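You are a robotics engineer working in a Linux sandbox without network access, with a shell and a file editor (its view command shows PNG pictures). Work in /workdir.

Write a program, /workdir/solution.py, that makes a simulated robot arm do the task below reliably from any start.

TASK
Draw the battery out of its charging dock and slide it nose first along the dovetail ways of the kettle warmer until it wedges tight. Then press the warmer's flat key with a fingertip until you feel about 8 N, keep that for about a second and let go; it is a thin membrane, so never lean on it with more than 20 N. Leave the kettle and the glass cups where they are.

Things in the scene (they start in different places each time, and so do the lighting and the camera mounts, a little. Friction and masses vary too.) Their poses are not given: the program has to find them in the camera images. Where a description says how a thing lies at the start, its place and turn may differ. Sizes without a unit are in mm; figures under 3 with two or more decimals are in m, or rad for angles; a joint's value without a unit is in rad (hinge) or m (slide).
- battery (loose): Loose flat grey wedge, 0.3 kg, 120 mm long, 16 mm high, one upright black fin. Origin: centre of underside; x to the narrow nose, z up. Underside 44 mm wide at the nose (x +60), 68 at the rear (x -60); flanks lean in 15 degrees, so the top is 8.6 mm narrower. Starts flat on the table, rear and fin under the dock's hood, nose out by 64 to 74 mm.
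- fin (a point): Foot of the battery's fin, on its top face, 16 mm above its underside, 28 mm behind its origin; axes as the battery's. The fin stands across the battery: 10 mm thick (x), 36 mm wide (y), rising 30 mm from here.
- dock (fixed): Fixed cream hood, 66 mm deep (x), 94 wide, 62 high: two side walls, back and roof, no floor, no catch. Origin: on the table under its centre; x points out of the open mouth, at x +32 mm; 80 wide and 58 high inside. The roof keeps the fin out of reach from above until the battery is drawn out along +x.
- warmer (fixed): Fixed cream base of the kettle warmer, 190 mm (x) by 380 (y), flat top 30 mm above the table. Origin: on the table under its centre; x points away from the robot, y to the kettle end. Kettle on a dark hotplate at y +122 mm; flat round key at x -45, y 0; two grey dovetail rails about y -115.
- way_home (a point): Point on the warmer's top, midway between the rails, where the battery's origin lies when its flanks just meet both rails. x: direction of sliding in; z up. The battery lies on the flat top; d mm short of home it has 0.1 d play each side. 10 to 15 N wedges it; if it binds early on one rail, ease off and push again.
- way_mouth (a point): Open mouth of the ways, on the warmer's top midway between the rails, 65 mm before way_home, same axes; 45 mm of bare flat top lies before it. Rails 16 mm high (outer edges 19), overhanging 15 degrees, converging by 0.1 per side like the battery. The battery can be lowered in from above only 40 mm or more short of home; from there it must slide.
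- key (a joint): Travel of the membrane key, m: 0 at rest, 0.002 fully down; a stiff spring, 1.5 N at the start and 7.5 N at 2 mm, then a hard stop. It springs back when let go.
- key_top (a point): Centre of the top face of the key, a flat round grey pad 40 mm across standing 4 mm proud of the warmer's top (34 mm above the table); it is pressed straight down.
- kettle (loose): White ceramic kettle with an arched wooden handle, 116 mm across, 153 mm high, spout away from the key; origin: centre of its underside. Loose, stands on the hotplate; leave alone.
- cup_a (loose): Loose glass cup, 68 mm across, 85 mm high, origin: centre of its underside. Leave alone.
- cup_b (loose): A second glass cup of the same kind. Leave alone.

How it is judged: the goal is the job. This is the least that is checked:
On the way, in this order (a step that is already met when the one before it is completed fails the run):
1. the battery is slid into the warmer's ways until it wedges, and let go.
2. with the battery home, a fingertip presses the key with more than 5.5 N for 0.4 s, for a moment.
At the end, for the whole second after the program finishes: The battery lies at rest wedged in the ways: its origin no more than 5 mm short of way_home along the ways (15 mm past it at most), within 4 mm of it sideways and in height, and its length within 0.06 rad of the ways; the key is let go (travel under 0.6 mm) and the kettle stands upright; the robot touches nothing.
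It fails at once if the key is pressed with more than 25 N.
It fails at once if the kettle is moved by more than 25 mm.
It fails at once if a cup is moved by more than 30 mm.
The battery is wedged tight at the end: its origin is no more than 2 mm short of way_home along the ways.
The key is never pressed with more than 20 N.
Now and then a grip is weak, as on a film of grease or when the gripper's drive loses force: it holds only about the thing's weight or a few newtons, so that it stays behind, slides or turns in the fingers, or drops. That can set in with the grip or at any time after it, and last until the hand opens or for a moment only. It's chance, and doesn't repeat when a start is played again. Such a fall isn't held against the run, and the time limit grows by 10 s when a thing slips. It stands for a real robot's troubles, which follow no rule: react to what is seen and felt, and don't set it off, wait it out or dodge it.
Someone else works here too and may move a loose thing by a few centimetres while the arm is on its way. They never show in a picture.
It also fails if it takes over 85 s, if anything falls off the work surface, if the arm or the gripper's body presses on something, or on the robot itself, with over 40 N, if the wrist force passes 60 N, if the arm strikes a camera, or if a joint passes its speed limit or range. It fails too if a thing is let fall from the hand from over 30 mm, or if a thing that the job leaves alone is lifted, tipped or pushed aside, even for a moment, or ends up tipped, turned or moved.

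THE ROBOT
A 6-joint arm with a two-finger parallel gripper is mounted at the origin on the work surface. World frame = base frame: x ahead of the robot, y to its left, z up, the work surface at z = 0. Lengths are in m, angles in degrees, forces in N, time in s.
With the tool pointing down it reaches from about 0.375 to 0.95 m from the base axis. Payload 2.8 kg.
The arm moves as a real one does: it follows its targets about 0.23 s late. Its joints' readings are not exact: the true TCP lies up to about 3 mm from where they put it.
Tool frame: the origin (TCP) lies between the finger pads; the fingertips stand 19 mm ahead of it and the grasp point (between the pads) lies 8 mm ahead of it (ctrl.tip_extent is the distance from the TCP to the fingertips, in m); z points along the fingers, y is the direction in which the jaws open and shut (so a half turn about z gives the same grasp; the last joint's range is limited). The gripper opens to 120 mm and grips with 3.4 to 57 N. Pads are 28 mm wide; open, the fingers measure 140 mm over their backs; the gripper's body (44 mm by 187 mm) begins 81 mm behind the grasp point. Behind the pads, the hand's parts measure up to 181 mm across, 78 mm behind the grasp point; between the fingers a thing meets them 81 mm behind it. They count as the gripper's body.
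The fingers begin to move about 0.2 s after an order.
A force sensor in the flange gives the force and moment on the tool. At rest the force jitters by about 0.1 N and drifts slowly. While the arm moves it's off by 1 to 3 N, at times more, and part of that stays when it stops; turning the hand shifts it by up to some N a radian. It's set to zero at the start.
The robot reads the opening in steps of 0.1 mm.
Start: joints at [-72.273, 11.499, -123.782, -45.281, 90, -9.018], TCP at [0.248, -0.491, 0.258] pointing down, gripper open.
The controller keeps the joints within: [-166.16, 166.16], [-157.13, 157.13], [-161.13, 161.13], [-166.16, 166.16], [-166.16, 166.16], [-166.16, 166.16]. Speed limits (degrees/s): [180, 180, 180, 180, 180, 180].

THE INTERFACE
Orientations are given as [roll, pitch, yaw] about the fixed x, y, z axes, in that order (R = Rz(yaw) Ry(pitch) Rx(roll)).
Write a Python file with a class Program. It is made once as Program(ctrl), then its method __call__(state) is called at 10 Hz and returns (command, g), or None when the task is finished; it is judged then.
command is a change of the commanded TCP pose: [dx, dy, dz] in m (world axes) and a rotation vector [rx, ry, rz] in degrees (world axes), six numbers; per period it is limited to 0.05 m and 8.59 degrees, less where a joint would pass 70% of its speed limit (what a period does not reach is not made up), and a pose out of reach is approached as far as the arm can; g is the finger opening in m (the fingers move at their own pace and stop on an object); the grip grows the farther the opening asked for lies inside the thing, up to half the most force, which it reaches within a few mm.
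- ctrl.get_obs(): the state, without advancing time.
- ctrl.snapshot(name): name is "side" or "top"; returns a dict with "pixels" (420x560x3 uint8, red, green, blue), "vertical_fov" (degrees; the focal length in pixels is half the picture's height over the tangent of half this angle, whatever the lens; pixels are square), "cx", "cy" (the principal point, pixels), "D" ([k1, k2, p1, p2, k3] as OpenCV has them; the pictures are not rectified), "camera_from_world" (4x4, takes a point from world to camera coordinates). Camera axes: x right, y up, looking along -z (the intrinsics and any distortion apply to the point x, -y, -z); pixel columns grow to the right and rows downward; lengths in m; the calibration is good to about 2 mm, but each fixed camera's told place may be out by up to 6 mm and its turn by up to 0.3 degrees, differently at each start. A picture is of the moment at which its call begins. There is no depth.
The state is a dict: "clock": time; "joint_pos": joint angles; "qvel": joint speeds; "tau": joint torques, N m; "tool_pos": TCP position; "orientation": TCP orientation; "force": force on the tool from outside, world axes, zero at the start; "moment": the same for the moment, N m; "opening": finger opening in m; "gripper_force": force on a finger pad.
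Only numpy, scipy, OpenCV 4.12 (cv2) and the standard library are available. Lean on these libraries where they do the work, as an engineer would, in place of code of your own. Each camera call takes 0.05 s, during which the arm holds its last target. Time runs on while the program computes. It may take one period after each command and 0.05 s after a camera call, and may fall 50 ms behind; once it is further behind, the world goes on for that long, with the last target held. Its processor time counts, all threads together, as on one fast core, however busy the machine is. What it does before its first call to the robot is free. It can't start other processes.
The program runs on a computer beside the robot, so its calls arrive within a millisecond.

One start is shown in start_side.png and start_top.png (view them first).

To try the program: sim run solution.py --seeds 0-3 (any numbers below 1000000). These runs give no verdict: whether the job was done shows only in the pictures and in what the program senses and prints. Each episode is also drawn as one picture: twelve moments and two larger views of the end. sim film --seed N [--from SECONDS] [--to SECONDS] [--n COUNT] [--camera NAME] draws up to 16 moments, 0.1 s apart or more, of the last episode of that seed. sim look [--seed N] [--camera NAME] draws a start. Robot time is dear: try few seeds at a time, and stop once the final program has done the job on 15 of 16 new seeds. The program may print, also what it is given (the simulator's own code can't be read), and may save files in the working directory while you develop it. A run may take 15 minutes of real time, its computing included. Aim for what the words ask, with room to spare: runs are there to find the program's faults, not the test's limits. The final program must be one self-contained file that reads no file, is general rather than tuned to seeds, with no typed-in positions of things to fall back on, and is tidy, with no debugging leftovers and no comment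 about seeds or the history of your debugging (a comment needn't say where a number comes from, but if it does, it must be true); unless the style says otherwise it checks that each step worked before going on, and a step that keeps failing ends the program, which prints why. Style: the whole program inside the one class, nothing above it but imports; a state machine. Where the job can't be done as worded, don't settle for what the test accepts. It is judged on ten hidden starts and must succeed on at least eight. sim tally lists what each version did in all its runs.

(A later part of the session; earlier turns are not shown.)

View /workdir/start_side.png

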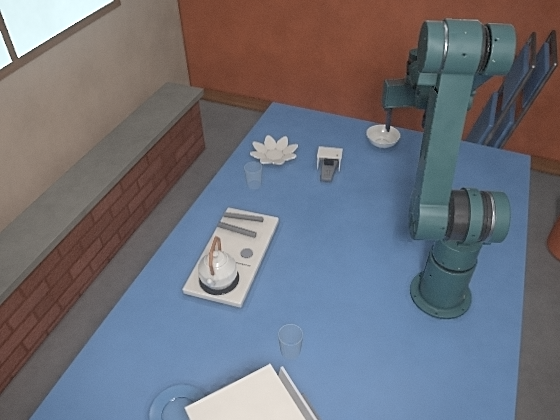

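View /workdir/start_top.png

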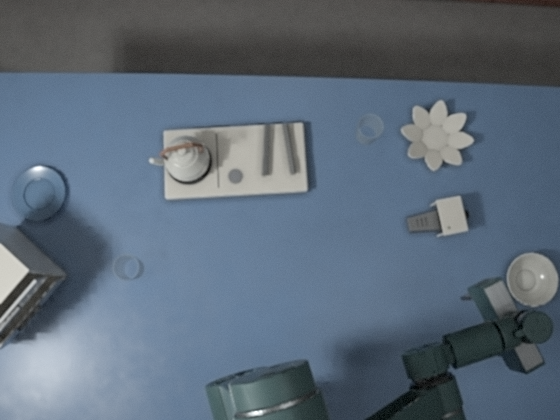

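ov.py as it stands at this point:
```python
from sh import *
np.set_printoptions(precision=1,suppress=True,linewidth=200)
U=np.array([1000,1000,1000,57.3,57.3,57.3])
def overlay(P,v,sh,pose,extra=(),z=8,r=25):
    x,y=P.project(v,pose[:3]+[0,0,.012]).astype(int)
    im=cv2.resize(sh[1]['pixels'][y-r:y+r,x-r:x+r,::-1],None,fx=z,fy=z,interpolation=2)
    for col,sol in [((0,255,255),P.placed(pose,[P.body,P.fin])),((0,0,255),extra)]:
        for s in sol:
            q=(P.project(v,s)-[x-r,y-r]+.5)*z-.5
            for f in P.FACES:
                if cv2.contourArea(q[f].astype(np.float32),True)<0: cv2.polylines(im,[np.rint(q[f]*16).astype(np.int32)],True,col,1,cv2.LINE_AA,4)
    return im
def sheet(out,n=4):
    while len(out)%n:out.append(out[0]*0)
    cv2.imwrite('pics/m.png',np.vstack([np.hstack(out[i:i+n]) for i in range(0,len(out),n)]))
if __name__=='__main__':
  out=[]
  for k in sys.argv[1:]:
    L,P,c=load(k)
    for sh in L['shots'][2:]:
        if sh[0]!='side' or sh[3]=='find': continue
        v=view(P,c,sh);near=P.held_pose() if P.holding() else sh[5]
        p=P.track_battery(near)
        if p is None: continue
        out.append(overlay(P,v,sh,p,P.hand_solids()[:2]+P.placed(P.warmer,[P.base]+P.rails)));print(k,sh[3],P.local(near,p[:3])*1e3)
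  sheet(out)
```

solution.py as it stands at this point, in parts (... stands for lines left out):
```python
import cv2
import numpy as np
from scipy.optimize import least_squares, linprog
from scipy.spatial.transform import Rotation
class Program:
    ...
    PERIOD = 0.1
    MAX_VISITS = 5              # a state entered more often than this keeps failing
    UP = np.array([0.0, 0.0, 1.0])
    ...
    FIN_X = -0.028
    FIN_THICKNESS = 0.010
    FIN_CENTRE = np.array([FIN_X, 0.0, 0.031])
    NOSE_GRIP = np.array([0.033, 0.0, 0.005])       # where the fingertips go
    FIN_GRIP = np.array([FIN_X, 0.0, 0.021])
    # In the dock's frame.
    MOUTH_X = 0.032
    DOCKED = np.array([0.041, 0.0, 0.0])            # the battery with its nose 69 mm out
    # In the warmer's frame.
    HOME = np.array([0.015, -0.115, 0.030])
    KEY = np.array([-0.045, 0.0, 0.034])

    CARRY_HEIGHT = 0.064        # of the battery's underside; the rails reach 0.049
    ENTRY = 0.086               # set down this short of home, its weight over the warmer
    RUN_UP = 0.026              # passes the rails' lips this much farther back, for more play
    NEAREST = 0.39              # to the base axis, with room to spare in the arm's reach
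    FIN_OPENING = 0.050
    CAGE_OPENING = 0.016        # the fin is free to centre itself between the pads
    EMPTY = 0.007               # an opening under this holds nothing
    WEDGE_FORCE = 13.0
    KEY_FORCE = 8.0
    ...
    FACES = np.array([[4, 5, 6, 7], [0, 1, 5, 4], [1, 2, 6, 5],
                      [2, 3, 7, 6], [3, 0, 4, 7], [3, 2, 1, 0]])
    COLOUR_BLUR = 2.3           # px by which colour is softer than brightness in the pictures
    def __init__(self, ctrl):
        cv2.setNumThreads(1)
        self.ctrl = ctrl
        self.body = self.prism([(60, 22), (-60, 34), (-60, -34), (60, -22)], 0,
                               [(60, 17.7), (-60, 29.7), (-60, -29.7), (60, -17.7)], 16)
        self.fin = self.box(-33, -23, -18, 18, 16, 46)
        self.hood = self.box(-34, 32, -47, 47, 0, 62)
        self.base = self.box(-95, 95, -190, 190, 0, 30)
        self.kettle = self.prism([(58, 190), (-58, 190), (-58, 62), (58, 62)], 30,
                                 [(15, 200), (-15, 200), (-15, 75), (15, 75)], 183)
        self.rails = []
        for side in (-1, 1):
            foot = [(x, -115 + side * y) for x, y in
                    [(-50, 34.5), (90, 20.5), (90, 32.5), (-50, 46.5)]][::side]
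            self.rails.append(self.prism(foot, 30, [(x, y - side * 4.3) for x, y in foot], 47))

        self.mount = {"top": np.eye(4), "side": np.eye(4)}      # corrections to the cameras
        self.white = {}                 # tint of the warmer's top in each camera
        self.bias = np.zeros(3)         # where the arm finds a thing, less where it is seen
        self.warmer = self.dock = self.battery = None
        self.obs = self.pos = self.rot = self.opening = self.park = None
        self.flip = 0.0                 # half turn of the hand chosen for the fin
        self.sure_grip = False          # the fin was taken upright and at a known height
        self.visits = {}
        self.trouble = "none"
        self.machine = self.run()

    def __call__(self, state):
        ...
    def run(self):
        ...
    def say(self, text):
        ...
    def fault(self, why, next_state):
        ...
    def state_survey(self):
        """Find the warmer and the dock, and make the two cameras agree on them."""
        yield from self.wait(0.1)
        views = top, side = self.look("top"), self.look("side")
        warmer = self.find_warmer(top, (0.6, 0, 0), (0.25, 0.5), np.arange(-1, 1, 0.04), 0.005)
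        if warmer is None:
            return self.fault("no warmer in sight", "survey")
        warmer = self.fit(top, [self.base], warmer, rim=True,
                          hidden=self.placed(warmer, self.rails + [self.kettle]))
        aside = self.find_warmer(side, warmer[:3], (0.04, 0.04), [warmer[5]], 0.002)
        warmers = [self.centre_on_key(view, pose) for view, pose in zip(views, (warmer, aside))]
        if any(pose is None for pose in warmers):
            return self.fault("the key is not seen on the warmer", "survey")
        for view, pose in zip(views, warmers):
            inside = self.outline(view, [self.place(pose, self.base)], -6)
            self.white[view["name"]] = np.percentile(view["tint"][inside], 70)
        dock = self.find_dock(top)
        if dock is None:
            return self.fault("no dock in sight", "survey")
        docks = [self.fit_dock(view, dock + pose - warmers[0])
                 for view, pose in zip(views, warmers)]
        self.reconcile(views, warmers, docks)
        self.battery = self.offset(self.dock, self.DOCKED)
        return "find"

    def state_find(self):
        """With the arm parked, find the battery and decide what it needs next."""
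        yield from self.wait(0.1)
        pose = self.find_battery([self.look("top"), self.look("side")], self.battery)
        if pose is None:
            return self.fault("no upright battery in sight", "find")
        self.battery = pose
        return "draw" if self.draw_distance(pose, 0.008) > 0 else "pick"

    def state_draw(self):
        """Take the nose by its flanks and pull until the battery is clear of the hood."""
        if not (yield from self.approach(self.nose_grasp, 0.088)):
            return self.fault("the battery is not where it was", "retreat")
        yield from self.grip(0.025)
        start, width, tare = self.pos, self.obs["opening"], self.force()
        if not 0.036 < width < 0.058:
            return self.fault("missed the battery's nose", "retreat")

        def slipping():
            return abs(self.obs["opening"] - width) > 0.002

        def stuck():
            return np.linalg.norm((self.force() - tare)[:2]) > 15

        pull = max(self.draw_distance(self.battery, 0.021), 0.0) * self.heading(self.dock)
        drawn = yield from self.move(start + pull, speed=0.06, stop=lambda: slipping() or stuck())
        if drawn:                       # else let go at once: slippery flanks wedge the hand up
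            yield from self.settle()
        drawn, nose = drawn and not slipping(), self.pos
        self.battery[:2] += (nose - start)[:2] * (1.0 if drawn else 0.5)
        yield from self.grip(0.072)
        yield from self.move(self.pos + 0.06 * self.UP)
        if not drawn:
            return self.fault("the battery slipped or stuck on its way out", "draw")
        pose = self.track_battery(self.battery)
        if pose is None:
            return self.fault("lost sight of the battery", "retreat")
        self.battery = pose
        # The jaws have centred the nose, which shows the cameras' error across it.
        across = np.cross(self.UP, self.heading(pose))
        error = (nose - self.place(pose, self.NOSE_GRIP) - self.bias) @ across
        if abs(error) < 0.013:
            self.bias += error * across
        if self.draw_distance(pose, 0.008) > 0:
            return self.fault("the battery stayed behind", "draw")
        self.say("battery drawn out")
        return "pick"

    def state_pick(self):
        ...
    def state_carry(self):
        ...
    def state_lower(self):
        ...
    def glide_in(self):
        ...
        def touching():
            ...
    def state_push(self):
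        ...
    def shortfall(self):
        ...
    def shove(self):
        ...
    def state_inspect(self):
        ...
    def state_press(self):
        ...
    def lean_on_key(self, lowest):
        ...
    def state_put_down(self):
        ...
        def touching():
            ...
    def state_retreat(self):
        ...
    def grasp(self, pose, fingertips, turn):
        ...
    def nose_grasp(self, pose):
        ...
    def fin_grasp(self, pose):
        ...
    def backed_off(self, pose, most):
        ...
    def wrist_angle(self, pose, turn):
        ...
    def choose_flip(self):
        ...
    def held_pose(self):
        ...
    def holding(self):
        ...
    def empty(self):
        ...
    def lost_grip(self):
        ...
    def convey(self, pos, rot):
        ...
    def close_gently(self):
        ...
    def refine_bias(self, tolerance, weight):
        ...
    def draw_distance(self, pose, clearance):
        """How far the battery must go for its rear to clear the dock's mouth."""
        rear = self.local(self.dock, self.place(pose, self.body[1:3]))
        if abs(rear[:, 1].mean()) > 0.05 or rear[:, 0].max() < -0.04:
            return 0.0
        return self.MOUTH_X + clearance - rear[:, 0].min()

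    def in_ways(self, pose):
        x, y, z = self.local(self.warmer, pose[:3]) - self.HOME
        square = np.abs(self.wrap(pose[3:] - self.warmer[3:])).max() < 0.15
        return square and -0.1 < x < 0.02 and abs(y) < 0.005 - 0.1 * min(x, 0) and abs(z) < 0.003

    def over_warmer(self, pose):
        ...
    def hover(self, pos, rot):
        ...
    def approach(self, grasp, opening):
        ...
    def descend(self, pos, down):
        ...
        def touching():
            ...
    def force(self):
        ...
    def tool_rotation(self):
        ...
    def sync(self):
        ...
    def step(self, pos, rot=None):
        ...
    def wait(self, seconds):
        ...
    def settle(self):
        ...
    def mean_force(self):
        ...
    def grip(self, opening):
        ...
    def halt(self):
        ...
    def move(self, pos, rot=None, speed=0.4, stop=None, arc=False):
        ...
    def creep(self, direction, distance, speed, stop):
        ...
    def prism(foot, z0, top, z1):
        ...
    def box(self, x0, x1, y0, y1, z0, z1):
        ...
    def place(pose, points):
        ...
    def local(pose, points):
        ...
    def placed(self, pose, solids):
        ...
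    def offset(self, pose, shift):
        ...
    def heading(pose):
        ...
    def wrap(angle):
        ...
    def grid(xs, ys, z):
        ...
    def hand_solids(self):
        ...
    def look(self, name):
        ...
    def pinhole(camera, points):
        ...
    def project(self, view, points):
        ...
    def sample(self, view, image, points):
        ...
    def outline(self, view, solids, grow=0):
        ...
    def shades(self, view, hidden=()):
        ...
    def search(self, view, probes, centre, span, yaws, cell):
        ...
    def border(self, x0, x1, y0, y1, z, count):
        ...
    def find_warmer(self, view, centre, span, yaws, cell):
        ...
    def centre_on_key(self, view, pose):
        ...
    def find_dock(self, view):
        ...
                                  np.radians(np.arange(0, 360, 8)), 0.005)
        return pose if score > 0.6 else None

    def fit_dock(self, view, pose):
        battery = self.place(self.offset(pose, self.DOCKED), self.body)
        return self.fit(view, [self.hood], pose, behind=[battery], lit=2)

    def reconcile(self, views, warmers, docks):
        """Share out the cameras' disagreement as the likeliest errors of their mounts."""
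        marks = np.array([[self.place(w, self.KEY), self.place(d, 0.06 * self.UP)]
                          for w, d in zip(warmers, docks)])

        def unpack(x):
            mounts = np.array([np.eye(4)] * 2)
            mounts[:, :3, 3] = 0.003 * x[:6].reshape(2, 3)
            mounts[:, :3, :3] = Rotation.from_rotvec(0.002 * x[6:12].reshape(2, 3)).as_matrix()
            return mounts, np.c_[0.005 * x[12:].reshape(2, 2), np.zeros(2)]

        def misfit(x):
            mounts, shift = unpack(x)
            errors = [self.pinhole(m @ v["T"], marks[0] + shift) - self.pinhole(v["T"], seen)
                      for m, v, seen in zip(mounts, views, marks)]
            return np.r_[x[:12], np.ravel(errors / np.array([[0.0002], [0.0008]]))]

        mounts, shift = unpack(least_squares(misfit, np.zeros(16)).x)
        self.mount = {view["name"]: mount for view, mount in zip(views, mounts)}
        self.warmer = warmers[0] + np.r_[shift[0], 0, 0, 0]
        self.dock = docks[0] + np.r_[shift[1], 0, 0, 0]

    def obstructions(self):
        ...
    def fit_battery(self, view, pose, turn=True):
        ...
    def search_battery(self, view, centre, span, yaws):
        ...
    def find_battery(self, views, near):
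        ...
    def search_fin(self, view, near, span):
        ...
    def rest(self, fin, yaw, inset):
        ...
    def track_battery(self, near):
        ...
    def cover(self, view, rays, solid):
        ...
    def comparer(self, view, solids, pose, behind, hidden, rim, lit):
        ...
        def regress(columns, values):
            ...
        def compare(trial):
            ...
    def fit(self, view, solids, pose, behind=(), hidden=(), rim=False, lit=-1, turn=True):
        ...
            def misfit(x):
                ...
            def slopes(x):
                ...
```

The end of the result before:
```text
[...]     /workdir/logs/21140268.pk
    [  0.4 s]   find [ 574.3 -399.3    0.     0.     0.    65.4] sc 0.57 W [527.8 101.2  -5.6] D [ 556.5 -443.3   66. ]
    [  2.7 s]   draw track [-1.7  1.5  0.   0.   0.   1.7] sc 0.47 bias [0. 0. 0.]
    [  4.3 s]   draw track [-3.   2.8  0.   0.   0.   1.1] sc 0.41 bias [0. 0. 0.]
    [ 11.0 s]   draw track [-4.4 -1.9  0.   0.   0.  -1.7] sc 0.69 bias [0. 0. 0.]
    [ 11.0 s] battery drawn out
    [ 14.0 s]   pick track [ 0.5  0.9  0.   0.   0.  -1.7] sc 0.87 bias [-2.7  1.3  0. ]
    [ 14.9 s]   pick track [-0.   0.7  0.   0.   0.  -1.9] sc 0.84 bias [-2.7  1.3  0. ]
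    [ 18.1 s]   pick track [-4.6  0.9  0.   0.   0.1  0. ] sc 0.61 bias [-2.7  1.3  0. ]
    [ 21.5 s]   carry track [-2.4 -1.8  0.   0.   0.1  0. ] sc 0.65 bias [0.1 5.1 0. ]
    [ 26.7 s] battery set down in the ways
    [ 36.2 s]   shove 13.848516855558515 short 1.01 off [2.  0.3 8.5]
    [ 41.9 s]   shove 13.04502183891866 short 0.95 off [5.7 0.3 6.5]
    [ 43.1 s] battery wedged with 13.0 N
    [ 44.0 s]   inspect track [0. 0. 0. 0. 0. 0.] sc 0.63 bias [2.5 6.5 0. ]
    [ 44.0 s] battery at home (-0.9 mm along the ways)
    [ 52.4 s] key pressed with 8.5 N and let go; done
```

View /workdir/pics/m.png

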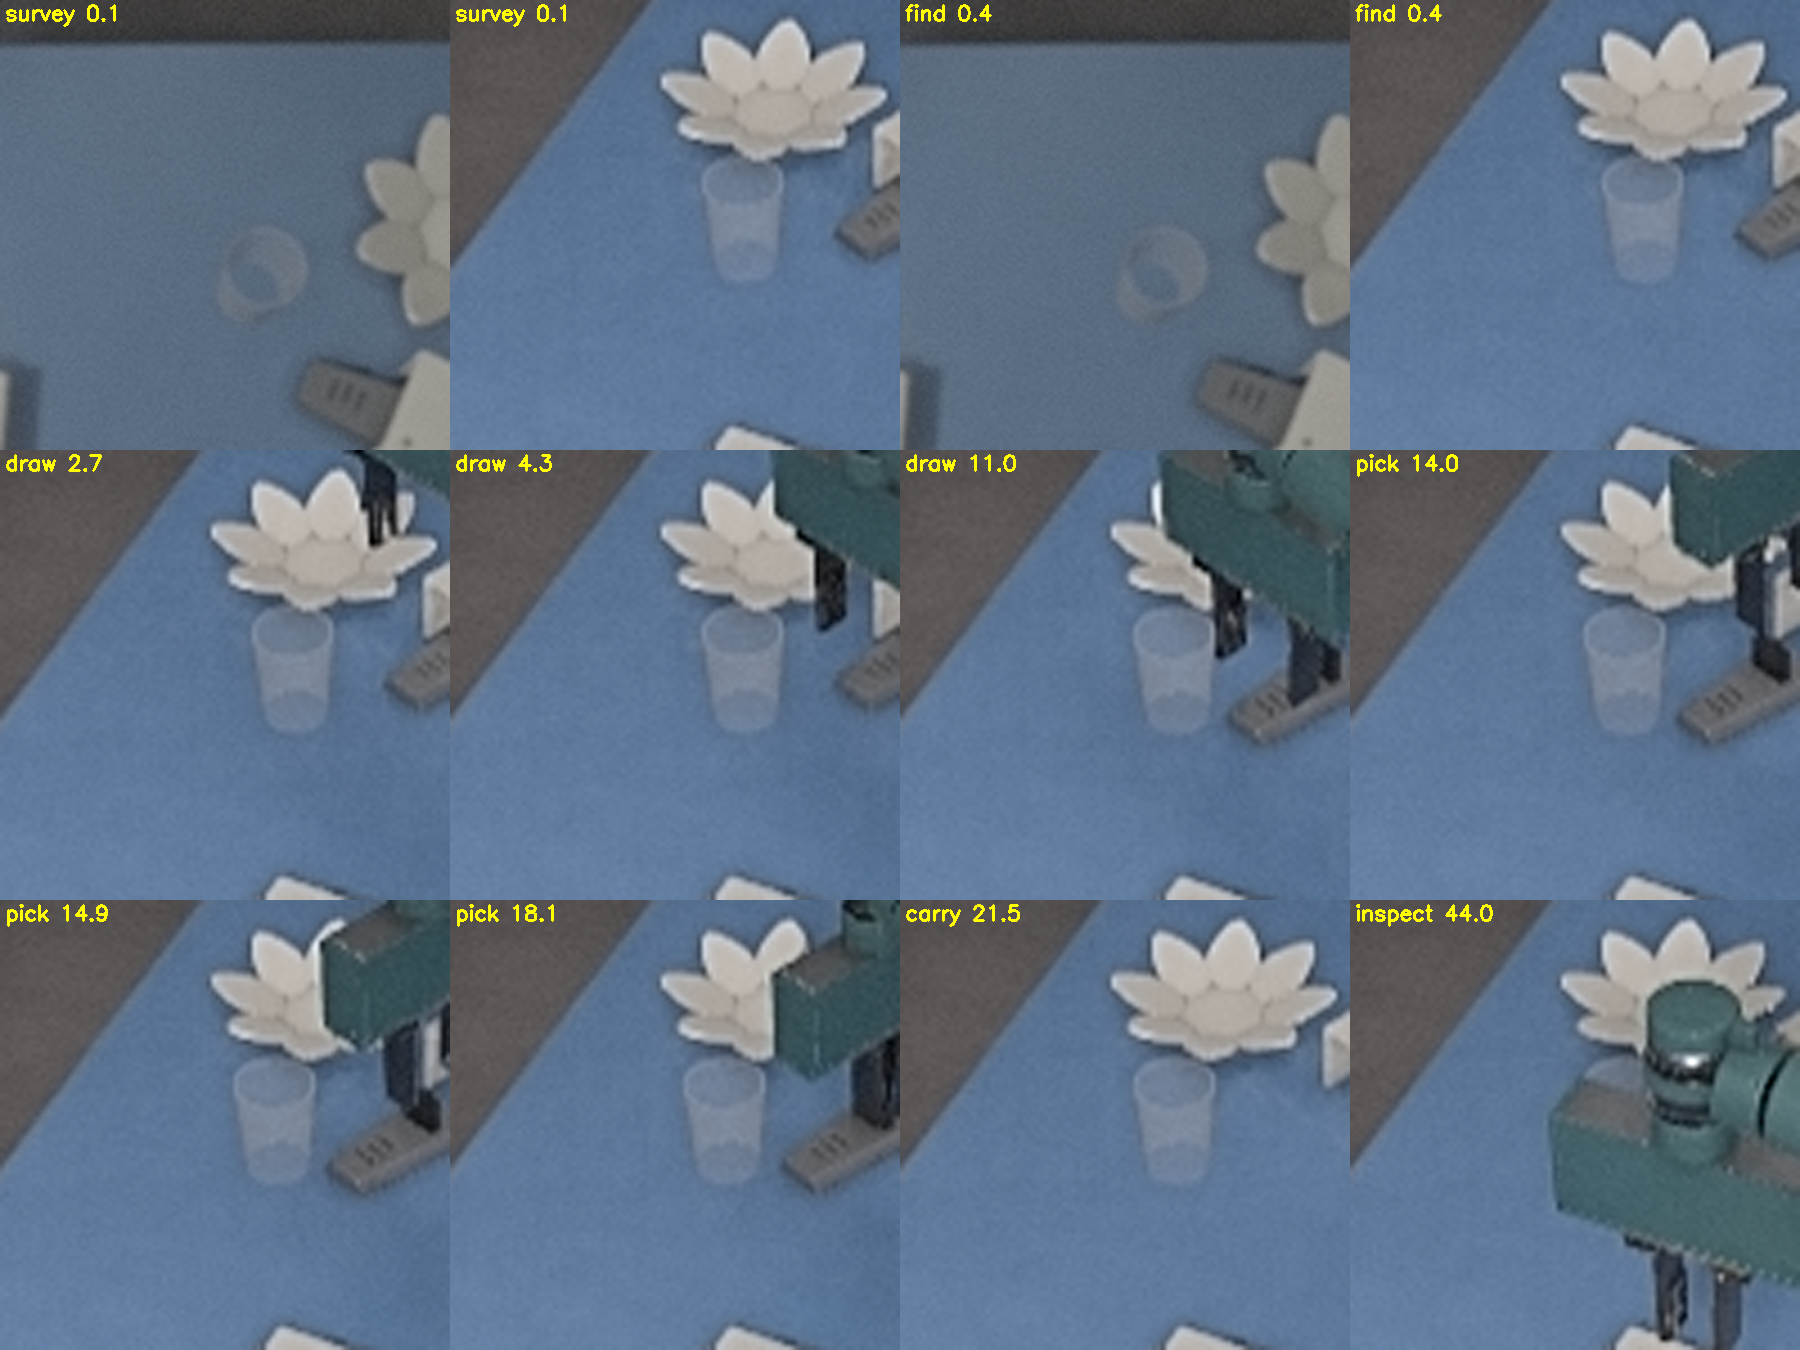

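```bash
cd /workdir; cat > cs2.py <<'EOF'
from ov import *
k=sys.argv[1];L,P,c=load(k);out=[]
a=np.radians(np.arange(0,360,10));ring=lambda r,z:np.c_[r*np.cos(a),r*np.sin(a),a*0+z]
for sh in L['shots']:
    v=view(P,c,sh);l=v['light'];rid=(cv2.GaussianBlur(l,(0,0),.5)-cv2.GaussianBlur(l,(0,0),2)).clip(-.05,.05)
    s,cp=P.search(v,[(rid,ring(.033,.085),1)],(.70,-.30,0),(.04,.04),[0],.001);print(sh[0],sh[2]['clock'],cp[:2]*1e3,s)
    if sh[0]=='side' and 2<sh[2]['clock']<19:
        x,y=P.project(v,np.array(sh[2]['tool_pos'])+[0,0,.04]).astype(int);r=45;z=7
        im=cv2.resize(sh[1]['pixels'][y-r:y+r,x-r:x+r,::-1],None,fx=z,fy=z,interpolation=2);im=(255*(im/255)**.6).astype(np.uint8)
        for s in P.hand_solids():
            q=(P.project(v,s)-[x-r,y-r]+.5)*z-.5
            for f in P.FACES: cv2.polylines(im,[np.rint(q[f]*16).astype(np.int32)],True,(0,255,255),1,cv2.LINE_AA,4)
        out.append(im)
sheet(out,3)
EOF
python3 cs2.py 21140268; sim film --seed 300 --from 8.6 --to 10.9 --n 12 --camera side
```

View /workdir/pics/m.png

```text
top 0.1 [ 674. -300.] 0.021499788388609886
side 0.1 [ 672. -302.] 0.018568281084299088
top 0.425 [ 675. -300.] 0.020799122750759125
side 0.425 [ 672. -302.] 0.019320286810398102
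side 2.725 [ 672. -301.] 0.021436521783471107
side 4.275 [ 672. -301.] 0.022283438593149185
side 11.025 [ 684. -290.] 0.024720745161175728
side 13.975 [ 684. -290.] 0.01987040415406227
side 14.925 [ 684. -290.] 0.019739605486392975
side 18.075 [ 683. -289.] 0.02074223756790161
side 21.525 [ 684. -291.] 0.01872355490922928
side 43.975 [ 719. -327.] 0.025212498381733894
picture: /workdir/pics/part_1_300.png
```

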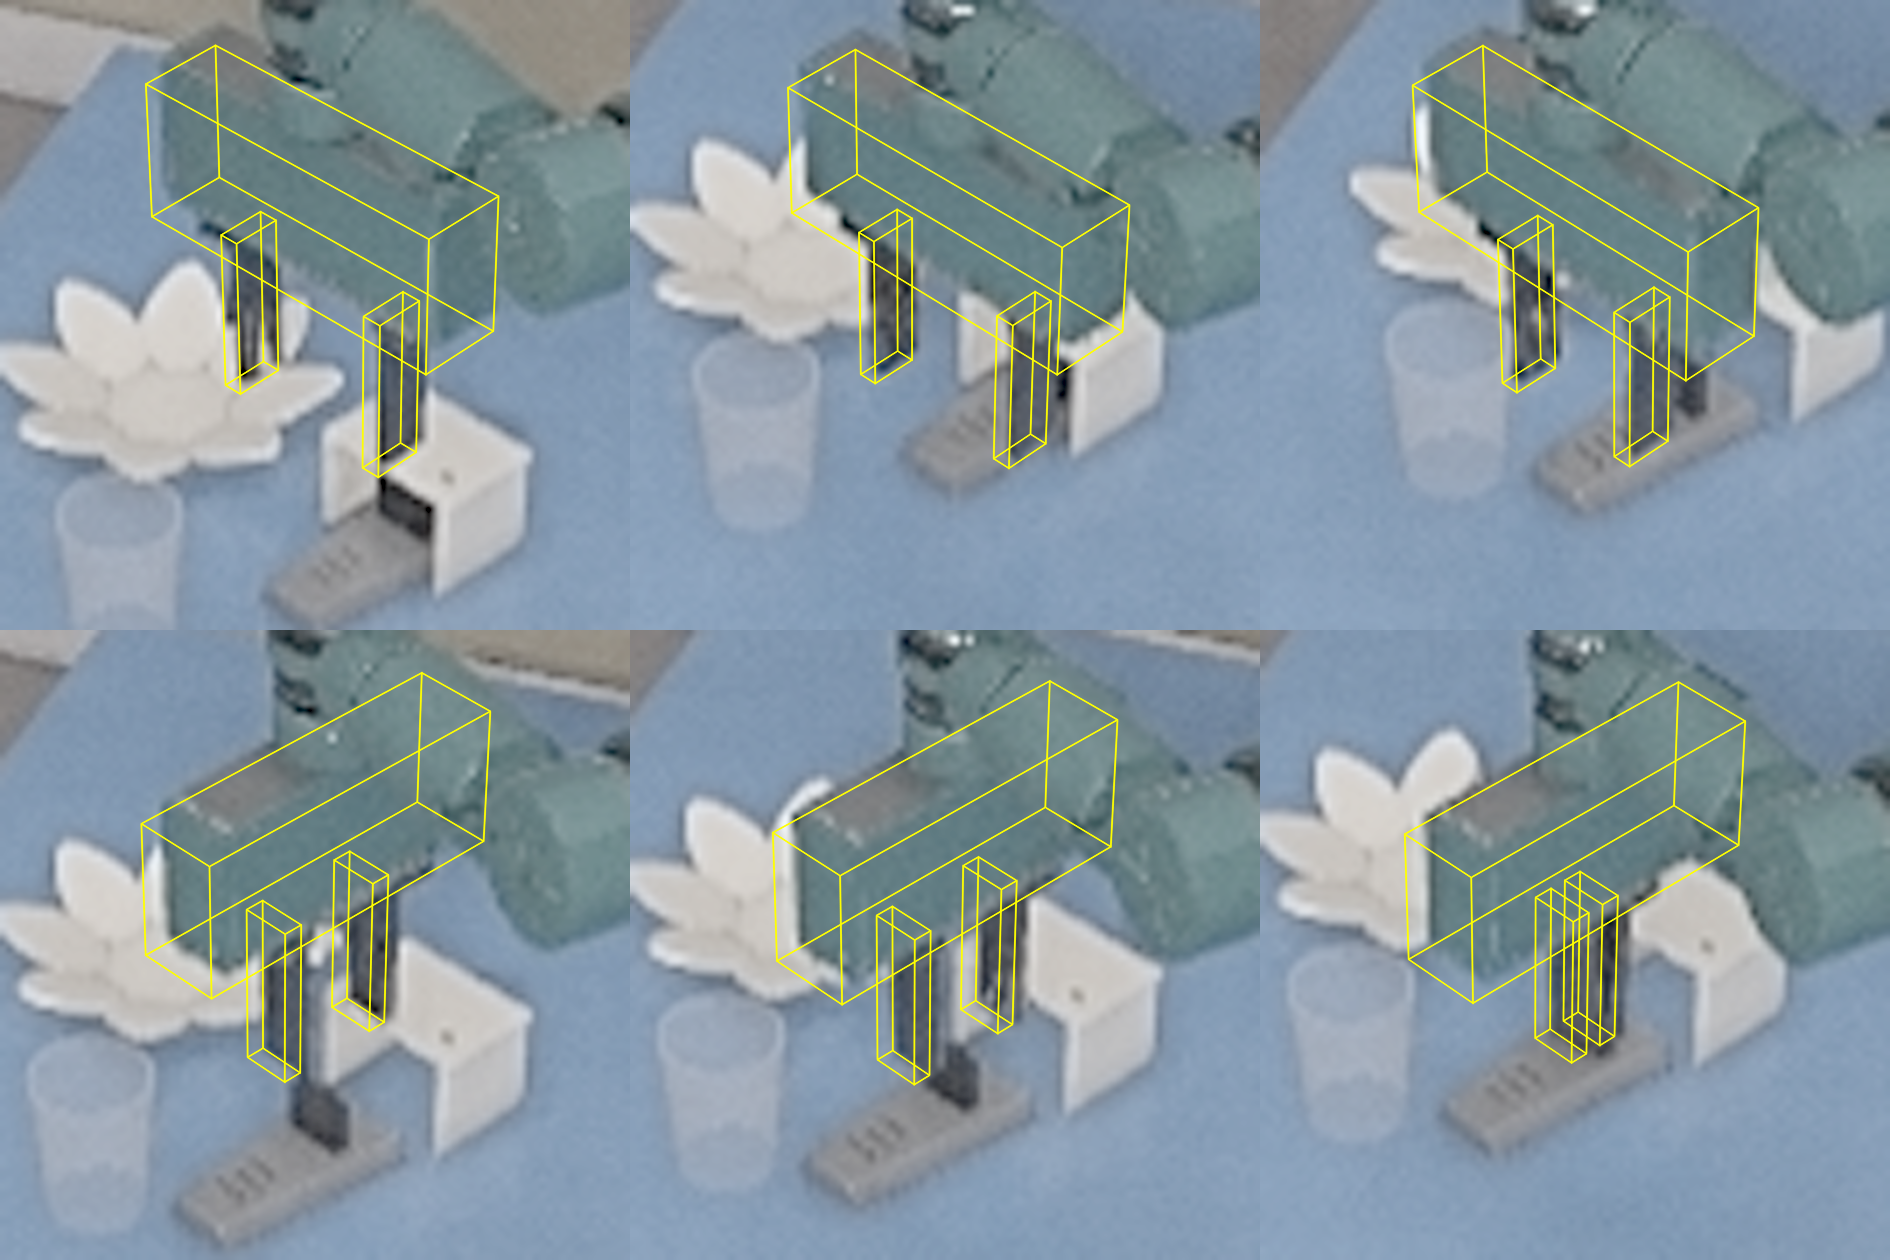

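```bash
cd /workdir; cat off.py | head -20; cat > cd.py <<'EOF'
from off import *
import time
a=np.radians(np.arange(0,360,12));ring=lambda r,z:np.c_[r*np.cos(a),r*np.sin(a),a*0+z]
def glass(P,v,mode):
    l=v['light'];t=v['tint']
    solid=cv2.dilate(((t/P.white[v['name']]>.45)|(l<.6)).astype(np.uint8),np.ones((3,3),np.uint8))>0
    if mode==0: r=np.clip((l-cv2.GaussianBlur(l,(0,0),2))/.02,-1,1)
    else: r=np.clip((t-cv2.GaussianBlur(t,(0,0),5))/.04,-1,1)
    return r*~solid
def smap(P,v,im,pts,xs,ys):
    g=P.grid(xs,ys,0.);return P.sample(v,im,(g.reshape(-1,1,3)+pts)).mean(1).reshape(len(xs),len(ys))
xs=np.arange(.45,.85,.003);ys=np.arange(-.45,-.1,.003)
for i in range(36):
    P,c=start(pickle.load(open(f'data/s{i}.pkl','rb')));V=P.look('top'),P.look('side');o=[]
    M=[smap(P,v,glass(P,v,m),ring(.033,.085),xs,ys) for v in V for m in (0,1)]
    for S in M+[(M[0]+M[2])/2,sum(M)/4]:
        k=np.unravel_index(S.argmax(),S.shape);d=np.hypot(*np.meshgrid(xs-xs[k[0]],ys-ys[k[1]],indexing='ij'))
        o.append('%3.0f,%4.0f %.2f/%.2f'%(xs[k[0]]*1e3,ys[k[1]]*1e3,S.max(),S[d>.05].max()))
    print('%2d'%i,*o,sep=' | ')
EOF
python3 cd.py
```

```text
import pickle,time,sys,numpy as np,cv2
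from solution import Program
np.set_printoptions(precision=1,suppress=True,linewidth=200)
U=np.array([1000,1000,1000,57.3,57.3,57.3])
class C:
    tip_extent=.019
    def snapshot(s,n): return s.d[n][0]
def start(d):
    c=C();c.d=d;P=Program(c);P.obs=d['st'];P.sync();P.opening=.12
    o=P.search;P.sc=[]
    def s(*a):
        r=o(*a);P.sc.append(r[0]);return r
    P.search=s
    list(P.state_survey());return P,c
if __name__=='__main__':
  for i in range(int(sys.argv[1])):
    d=pickle.load(open(f'data/s{i}.pkl','rb'));t=time.process_time()
    P,c=start(d);t1=time.process_time()
    b=P.find_battery([P.look('top'),P.look('side')],P.battery);t2=time.process_time()
    b2=P.track_battery(b);t3=time.process_time()
 0 | 720,-249 0.84/0.34 | 717,-249 1.00/0.10 | 720,-249 0.77/0.36 | 711,-231 0.90/0.50 | 720,-249 0.81/0.24 | 720,-249 0.74/0.24
 1 | 693,-252 0.69/0.46 | 687,-252 1.00/0.16 | 693,-252 0.79/0.60 | 663,-189 0.57/0.37 | 693,-252 0.74/0.30 | 693,-252 0.60/0.19
 2 | 744,-222 0.80/0.32 | 741,-222 0.99/0.11 | 741,-219 0.82/0.41 | 735,-207 0.92/0.55 | 744,-222 0.77/0.25 | 741,-219 0.75/0.21
 3 | 735,-267 0.80/0.28 | 726,-264 0.94/0.11 | 813,-240 0.37/0.36 | 705,-198 0.37/0.14 | 732,-267 0.55/0.22 | 732,-267 0.37/0.17
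 4 | 711,-231 0.82/0.30 | 705,-231 0.98/0.12 | 711,-231 0.78/0.55 | 705,-219 0.90/0.51 | 711,-231 0.80/0.33 | 711,-231 0.71/0.22
 5 | 732,-258 0.84/0.40 | 726,-255 1.00/0.12 | 732,-258 0.59/0.53 | 708,-198 0.50/0.30 | 732,-258 0.72/0.34 | 732,-258 0.63/0.20
 6 | 717,-225 0.75/0.45 | 714,-225 0.97/0.13 | 717,-228 0.56/0.40 | 693,-174 0.56/0.23 | 717,-225 0.62/0.27 | 717,-225 0.58/0.26
 7 | 705,-258 0.77/0.33 | 702,-258 0.99/0.15 | 705,-258 0.75/0.48 | 687,-222 0.58/0.35 | 705,-258 0.76/0.27 | 705,-258 0.63/0.23
 8 | 729,-294 0.75/0.33 | 726,-297 0.99/0.11 | 729,-297 0.78/0.42 | 723,-276 0.62/0.47 | 729,-297 0.75/0.24 | 729,-297 0.70/0.26
 9 | 687,-258 0.86/0.34 | 684,-258 1.00/0.17 | 687,-255 0.58/0.43 | 663,-198 0.57/0.32 | 687,-258 0.68/0.27 | 687,-258 0.57/0.21
10 | 666,-252 0.74/0.31 | 663,-252 0.99/0.15 | 666,-252 0.45/0.35 | 639,-195 0.54/0.02 | 666,-252 0.60/0.24 | 666,-252 0.52/0.21
11 | 756,-282 0.86/0.29 | 753,-282 0.99/0.10 | 756,-279 0.76/0.40 | 747,-264 0.93/0.50 | 756,-279 0.80/0.21 | 756,-279 0.77/0.22
12 | 747,-252 0.80/0.38 | 741,-252 0.99/0.11 | 747,-252 0.78/0.54 | 741,-240 0.91/0.56 | 747,-252 0.79/0.27 | 747,-252 0.74/0.21
13 | 696,-285 0.65/0.32 | 690,-285 0.98/0.11 | 480,-162 0.42/0.38 | 660,-222 0.50/0.14 | 693,-285 0.51/0.26 | 693,-285 0.48/0.20
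14 | 705,-258 0.86/0.38 | 702,-258 1.00/0.17 | 708,-255 0.78/0.59 | 699,-234 0.69/0.45 | 705,-255 0.75/0.28 | 705,-255 0.65/0.23
15 | 672,-237 0.78/0.35 | 666,-237 0.98/0.13 | 669,-237 0.82/0.42 | 663,-225 0.96/0.51 | 669,-237 0.76/0.25 | 669,-237 0.81/0.24
16 | 729,-276 0.78/0.33 | 726,-276 1.00/0.09 | 729,-273 0.77/0.38 | 723,-264 0.92/0.56 | 729,-276 0.76/0.25 | 729,-276 0.79/0.21
17 | 750,-291 0.74/0.43 | 744,-291 0.98/0.13 | 750,-294 0.80/0.44 | 744,-285 0.95/0.58 | 750,-291 0.76/0.25 | 747,-291 0.75/0.18
18 | 693,-240 0.76/0.33 | 690,-240 0.98/0.17 | 690,-243 0.73/0.44 | 684,-231 0.92/0.54 | 693,-240 0.69/0.25 | 690,-240 0.77/0.21
19 | 768,-258 0.72/0.39 | 762,-258 0.99/0.18 | 771,-261 0.84/0.47 | 762,-249 0.95/0.61 | 768,-258 0.77/0.34 | 768,-258 0.80/0.20
20 | 690,-273 0.82/0.33 | 687,-273 1.00/0.13 | 690,-270 0.66/0.53 | 666,-222 0.59/0.21 | 690,-273 0.71/0.30 | 690,-273 0.58/0.26
21 | 738,-258 0.82/0.35 | 732,-258 0.99/0.12 | 738,-258 0.62/0.31 | 711,-207 0.58/0.25 | 738,-258 0.72/0.23 | 738,-258 0.60/0.23
22 | 750,-297 0.75/0.36 | 747,-300 0.99/0.11 | 750,-300 0.58/0.37 | 726,-246 0.59/0.21 | 750,-300 0.66/0.28 | 747,-297 0.59/0.21
23 | 702,-216 0.88/0.34 | 696,-219 0.98/0.08 | 702,-216 0.74/0.55 | 693,-204 0.88/0.21 | 702,-216 0.81/0.33 | 702,-216 0.71/0.16
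24 | 729,-258 0.76/0.35 | 726,-261 0.97/0.12 | 474,-369 0.49/0.45 | 702,-195 0.47/0.40 | 729,-261 0.57/0.29 | 726,-258 0.46/0.18
25 | 720,-240 0.77/0.33 | 714,-240 1.00/0.13 | 714,-237 0.77/0.42 | 711,-234 0.96/0.52 | 717,-240 0.73/0.27 | 717,-240 0.81/0.16
26 | 681,-234 0.88/0.33 | 678,-237 0.99/0.08 | 678,-231 0.64/0.46 | 669,-213 0.59/0.41 | 678,-234 0.70/0.29 | 678,-234 0.63/0.24
27 | 708,-261 0.89/0.32 | 705,-261 0.96/0.06 | 657,-189 0.63/0.39 | 693,-237 0.26/0.08 | 708,-261 0.63/0.31 | 708,-261 0.48/0.13
28 | 723,-240 0.84/0.33 | 717,-240 0.97/0.09 | 699,-168 0.42/0.40 | 699,-180 0.49/0.13 | 723,-240 0.59/0.25 | 720,-240 0.53/0.22
29 | 750,-240 0.84/0.34 | 744,-240 0.99/0.18 | 750,-243 0.65/0.47 | 735,-213 0.56/0.37 | 750,-240 0.74/0.30 | 750,-240 0.64/0.14
30 | 699,-294 0.74/0.46 | 693,-294 0.98/0.12 | 636,-270 0.44/0.42 | 672,-234 0.52/0.06 | 699,-297 0.51/0.26 | 696,-294 0.42/0.21
31 | 699,-270 0.87/0.49 | 696,-270 1.00/0.14 | 696,-270 0.88/0.39 | 690,-258 0.95/0.57 | 699,-270 0.81/0.30 | 696,-270 0.82/0.20
32 | 699,-270 0.82/0.32 | 696,-270 0.99/0.12 | 699,-273 0.51/0.35 | 669,-213 0.54/0.25 | 699,-270 0.63/0.23 | 696,-270 0.54/0.20
33 | 747,-252 0.66/0.32 | 738,-252 0.86/0.14 | 741,-255 0.47/0.43 | 717,-186 0.36/0.16 | 744,-255 0.49/0.26 | 744,-255 0.41/0.17
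34 | 678,-231 0.72/0.35 | 675,-234 0.97/0.20 | 678,-234 0.76/0.49 | 669,-210 0.57/0.40 | 678,-234 0.73/0.27 | 678,-234 0.68/0.26
35 | 732,-240 0.79/0.30 | 723,-237 0.99/0.12 | 729,-240 0.81/0.34 | 726,-234 0.97/0.55 | 732,-240 0.77/0.23 | 729,-240 0.82/0.21
```

```bash
cd /workdir; cp solution.py v20.py; cat > e.py <<'EOF'
exec(open('ed1.py').read())
rep('''        pose = self.find_battery([self.look("top"), self.look("side")], self.battery)
        if pose is None:
            return self.fault("no upright battery in sight", "find")
        self.battery = pose
''','''        top, side = self.look("top"), self.look("side")
        pose = self.find_battery([top, side], self.battery)
        if pose is None:
            return self.fault("no upright battery in sight", "find")
        self.battery, self.cup = pose, self.find_cup(top, self.place(pose, self.NOSE_GRIP))
''')
rep('self.warmer = self.dock = self.battery = None','self.warmer = self.dock = self.battery = self.cup = None')
rep('''        pull = max(self.draw_distance(self.battery, 0.021), 0.0) * self.heading(self.dock)
        drawn = yield from self.move(start + pull, speed=0.06, stop=lambda: slipping() or stuck())
''','''        end = self.plan_draw()
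        pull = self.place(end, self.NOSE_GRIP) - self.place(self.battery, self.NOSE_GRIP)
        rot = Rotation.from_euler("z", end[5] - self.battery[5]) * self.rot
        drawn = yield from self.move(start + pull, rot, 0.06, lambda: slipping() or stuck())
''')
rep('''        self.battery[:2] += (nose - start)[:2] * (1.0 if drawn else 0.5)
        yield from self.grip(0.072)
''','''        made = min(np.linalg.norm(nose - start) / max(np.linalg.norm(pull), 0.001), 1.0)
        self.battery += (end - self.battery) * made * (1.0 if drawn else 0.5)
        yield from self.grip(width + 0.018)
''')
rep('''    def in_ways(self''','''    def plan_draw(self):
        """Where to draw the battery to: straight out, or veering if a cup is in the way."""
        rear = np.array([-0.06, 0.0, 0.0])
        corners = np.array([(x, side * y, 0) for side in (-1, 1) for x, y in
                            [(0.019, 0.045), (0.047, 0.045), (0.06, 0.022), (0.06, 0.007)]])

        def end(veer):
            pose = self.offset(self.offset(self.battery, rear) + [0, 0, 0, 0, 0, veer], -rear)
            pose[:3] += max(self.draw_distance(pose, 0.021), 0.0) * self.heading(self.dock)
            return pose

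        def room(pose):
            swept = np.vstack([self.place(p, corners) for p in np.linspace(self.battery, pose, 8)])
            to_warmer = (np.abs(self.local(self.warmer, swept)[:, :2]) - [0.095, 0.19]).max(axis=1)
            to_cup = np.linalg.norm((swept - self.cup)[:, :2], axis=1) - self.CUP_RADIUS
            return min(to_warmer.min(), to_cup.min(), 0.025)

        if self.cup is None:
            return end(0.0)
        return max(map(end, np.radians([0, 12, -12, 24, -24, 36, -36])), key=room)

    def in_ways(self''')
rep('''    def reconcile(self''','''    def find_cup(self, view, near):
        """The place of a cup near a point, by its bright rim and faint tint; or None."""
        light, tint = view["light"], view["tint"]
        glassy = (tint < 0.45 * self.white[view["name"]]) & (light > 0.6)
        glassy = cv2.erode(glassy.astype(np.float32), None)
        angles = np.radians(np.arange(0, 360, 12))
        rim = np.c_[np.cos(angles), np.sin(angles), np.zeros(len(angles))] * self.CUP_RADIUS
        probes = [(np.clip((image - cv2.GaussianBlur(image, (0, 0), blur)) / full, -1, 1) * glassy,
                   rim + 0.085 * self.UP, 0.5)
                  for image, blur, full in ((light, 2, 0.02), (tint, 5, 0.04))]
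        score, pose = self.search(view, probes, (*near[:2], 0), (0.21, 0.21), [0], 0.003)
        return pose[:3] if score > 0.5 else None

    def reconcile(self''')
rep('''    CARRY_HEIGHT =''','''    CUP_RADIUS = 0.034

    CARRY_HEIGHT =''')
rep('''0.0, 0.034])

    CUP_RADIUS = 0.034
''','''0.0, 0.034])

    CUP_RADIUS = 0.034
''')
rep('''    CUP_RADIUS = 0.034

''','''    CUP_RADIUS = 0.034
''')
save()
EOF
python3 e.py; cat > mc.py <<'EOF'
from off import *
import os
if not os.path.exists('mc.pk') or len(sys.argv)>1:
    R=[]
    for i in range(36):
        P,c=start(pickle.load(open(f'data/s{i}.pkl','rb')));v=P.look('top');b=P.find_battery([v,P.look('side')],P.battery)
        t=time.process_time();n=P.find_cup(v,P.place(b,P.NOSE_GRIP));s1=P.sc[-1];t=time.process_time()-t
        cp=P.find_cup(v,[.72,-.26]);s2=P.sc[-1];P.find_cup(v,[.42,-.5]);print(i,None if n is None else n*1e3,'%.2f'%s1,cp*1e3,'%.2f  none %.2f  t %.3f'%(s2,P.sc[-1],t))
        R.append((P.warmer,P.dock,b,cp))
    pickle.dump(R,open('mc.pk','wb'))
R=pickle.load(open('mc.pk','rb'));P=Program(C());rng=np.random.default_rng(0);out=[]
from scipy.spatial.transform import Rotation
pts=np.array([(x,s*y,0) for s in(-1,1) for x,y in[(.019,.043),(.033,.043),(.047,.043),(.06,.022),(.06,0)]])
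body=np.array([(x,s*(.028-.1*x),0) for s in(-1,1) for x in np.linspace(-.06,.06,7)]+[(.06,0,0)])
for i in range(36):
  for j in range(36):
    P.warmer=R[rng.integers(36)][0];_,P.dock,P.battery,_=R[i];cp=R[j][3]+np.r_[rng.normal(0,.008,2),0];b=P.battery
    d=lambda q:np.linalg.norm((np.array(q)-cp)[:,:2],axis=1).min()*1e3-34
    if (np.abs(P.local(P.warmer,cp)[:2])<[.14,.235]).all():continue
    if (np.abs(P.local(P.warmer,P.place(b,body))[:,:2])<[.13,.28]).all(1).any():continue
    d0=d(P.place(b,pts*[1,55/43,1]));r=[d0]
    for P.cup in(None,cp):
        e=P.plan_draw();r.append(min(d(P.place(p,pts)) for p in np.linspace(b,e,10)))
    entry=P.offset(P.warmer,P.HOME+[-P.ENTRY,0,0]);st=P.backed_off(P.offset(entry,[0,-.135,0]),.1)[0];sw=[]
    for k in np.linspace(0,1,30):
        f=(1-k)*P.place(e,P.FIN_GRIP)+k*st;y=e[5]+k*P.wrap(entry[5]-e[5]);sw+=list(P.place(np.r_[f,0,0,y],body+[.028,0,0]))
    out.append(r+[d(sw),(e[5]-b[5])*57.3])
o=np.array(out);print(len(o));print('cols: start, straight, planned, carry')
for th in(0,5,10,20):print(th,(o[:,:4]<th).mean(0)*100)
print(o[np.argsort(o[:,2:4].min(1))[:25]]);print('veer share',(o[:,4]!=0).mean())
EOF
python3 mc.py 1
```

```text
0 [ 718.5 -248.8    0. ] 0.77 [ 720. -248.    0.] 0.77  none 0.16  t 0.010
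1 [ 691.9 -250.5    0. ] 0.67 [ 693. -251.    0.] 0.69  none 0.28  t 0.011
2 [ 742.2 -221.1    0. ] 0.76 [ 741. -221.    0.] 0.75  none 0.21  t 0.010
3 None 0.14 [ 732. -266.    0.] 0.64  none 0.22  t 0.011
4 [ 710.4 -231.     0. ] 0.72 [ 711. -230.    0.] 0.65  none 0.22  t 0.010
5 None 0.19 [ 732. -257.    0.] 0.76  none 0.27  t 0.010
6 None 0.25 [ 717. -224.    0.] 0.73  none 0.52  t 0.010
7 [ 706.1 -259.9    0. ] 0.73 [ 705. -257.    0.] 0.73  none 0.26  t 0.011
8 None 0.27 [ 729. -296.    0.] 0.75  none 0.22  t 0.010
9 [ 685.8 -258.1    0. ] 0.77 [ 687. -257.    0.] 0.76  none 0.27  t 0.011
10 None 0.45 [ 666. -251.    0.] 0.75  none 0.24  t 0.011
11 None 0.20 [ 756. -281.    0.] 0.75  none 0.19  t 0.010
12 [ 746.4 -252.5    0. ] 0.71 [ 747. -251.    0.] 0.70  none 0.31  t 0.010
13 [ 691.9 -286.     0. ] 0.64 [ 693. -284.    0.] 0.66  none 0.29  t 0.010
14 None 0.24 [ 705. -257.    0.] 0.81  none 0.38  t 0.010
15 [ 670.3 -235.2    0. ] 0.71 [ 669. -236.    0.] 0.73  none 0.42  t 0.011
16 [ 730.2 -276.2    0. ] 0.77 [ 729. -275.    0.] 0.77  none 0.16  t 0.010
17 None 0.18 [ 747. -290.    0.] 0.64  none 0.39  t 0.010
18 [ 691.6 -239.1    0. ] 0.74 [ 690. -239.    0.] 0.71  none 0.33  t 0.010
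19 None 0.26 [ 768. -260.    0.] 0.67  none 0.26  t 0.010
20 [ 689.8 -271.8    0. ] 0.71 [ 690. -272.    0.] 0.70  none 0.26  t 0.011
21 None 0.17 [ 738. -257.    0.] 0.71  none 0.18  t 0.010
22 [ 748.9 -297.3    0. ] 0.75 [ 750. -299.    0.] 0.74  none 0.26  t 0.010
23 [ 700.3 -216.     0. ] 0.76 [ 702. -218.    0.] 0.70  none 0.23  t 0.011
24 None 0.22 [ 729. -260.    0.] 0.71  none 0.21  t 0.011
25 [ 717.  -240.8    0. ] 0.74 [ 717. -239.    0.] 0.70  none 0.29  t 0.011
26 None 0.33 [ 678. -233.    0.] 0.79  none 0.20  t 0.011
27 None 0.20 [ 708. -260.    0.] 0.76  none 0.23  t 0.012
28 None 0.24 [ 723. -239.    0.] 0.73  none 0.18  t 0.011
29 None 0.34 [ 750. -242.    0.] 0.73  none 0.34  t 0.012
30 None 0.25 [ 699. -296.    0.] 0.64  none 0.25  t 0.011
31 [ 699.2 -267.9    0. ] 0.72 [ 699. -269.    0.] 0.77  none 0.51  t 0.011
32 None 0.19 [ 699. -269.    0.] 0.70  none 0.26  t 0.011
33 None 0.19 [ 744. -251.    0.] 0.58  none 0.19  t 0.011
34 None 0.14 [ 678. -233.    0.] 0.75  none 0.25  t 0.011
35 None 0.20 [ 729. -239.    0.] 0.71  none 0.34  t 0.011
1257
cols: start, straight, planned, carry
0 [1.2 0.7 0.6 0.2]
5 [1.6 1.  0.8 0.3]
10 [2.  1.4 1.1 0.6]
20 [2.6 2.5 1.9 1.1]
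[[-28.1 -20.8 -19.7  -4.   12. ]
 [-27.6 -15.9 -15.9  -1.8   0. ]
 [-27.  -15.2 -15.2  -1.8  24. ]
 [-22.2 -10.8 -10.8   2.9   0. ]
 [-17.4  -5.6  -5.6   8.3   0. ]
 [-17.1  -5.1  -5.1   7.7  24. ]
 [-15.6  -3.6  -3.6   9.3  24. ]
 [-10.1   1.9   1.9  14.8  12. ]
 [ -9.2   2.7   2.7  16.5   0. ]
 [ -8.    4.    4.   15.   12. ]
 [ -4.6   5.4   5.4  11.6   0. ]
 [ -0.1   6.2   6.2   7.5   0. ]
 [ -4.4   7.1   7.1  15.9   0. ]
 [ -0.4  -0.4   8.2  23.3  36. ]
 [ -1.1  10.8  10.8  21.5   0. ]
 [128.2  53.4  53.4  11.7   0. ]
 [  0.5  12.5  12.5  23.1   0. ]
 [  1.5  13.1  13.4  23.8  12. ]
 [  1.5  13.5  13.5  24.7   0. ]
 [  2.5  14.4  14.4  23.7   0. ]
 [  2.7  14.6  14.6  28.3   0. ]
 [  5.1  17.1  17.1  30.9   0. ]
 [  5.8  17.7  17.7  27.8   0. ]
 [  6.5  17.7  17.7  25.6   0. ]
 [  9.9   6.9  18.5  31.   36. ]]
veer share 0.021479713603818614
```

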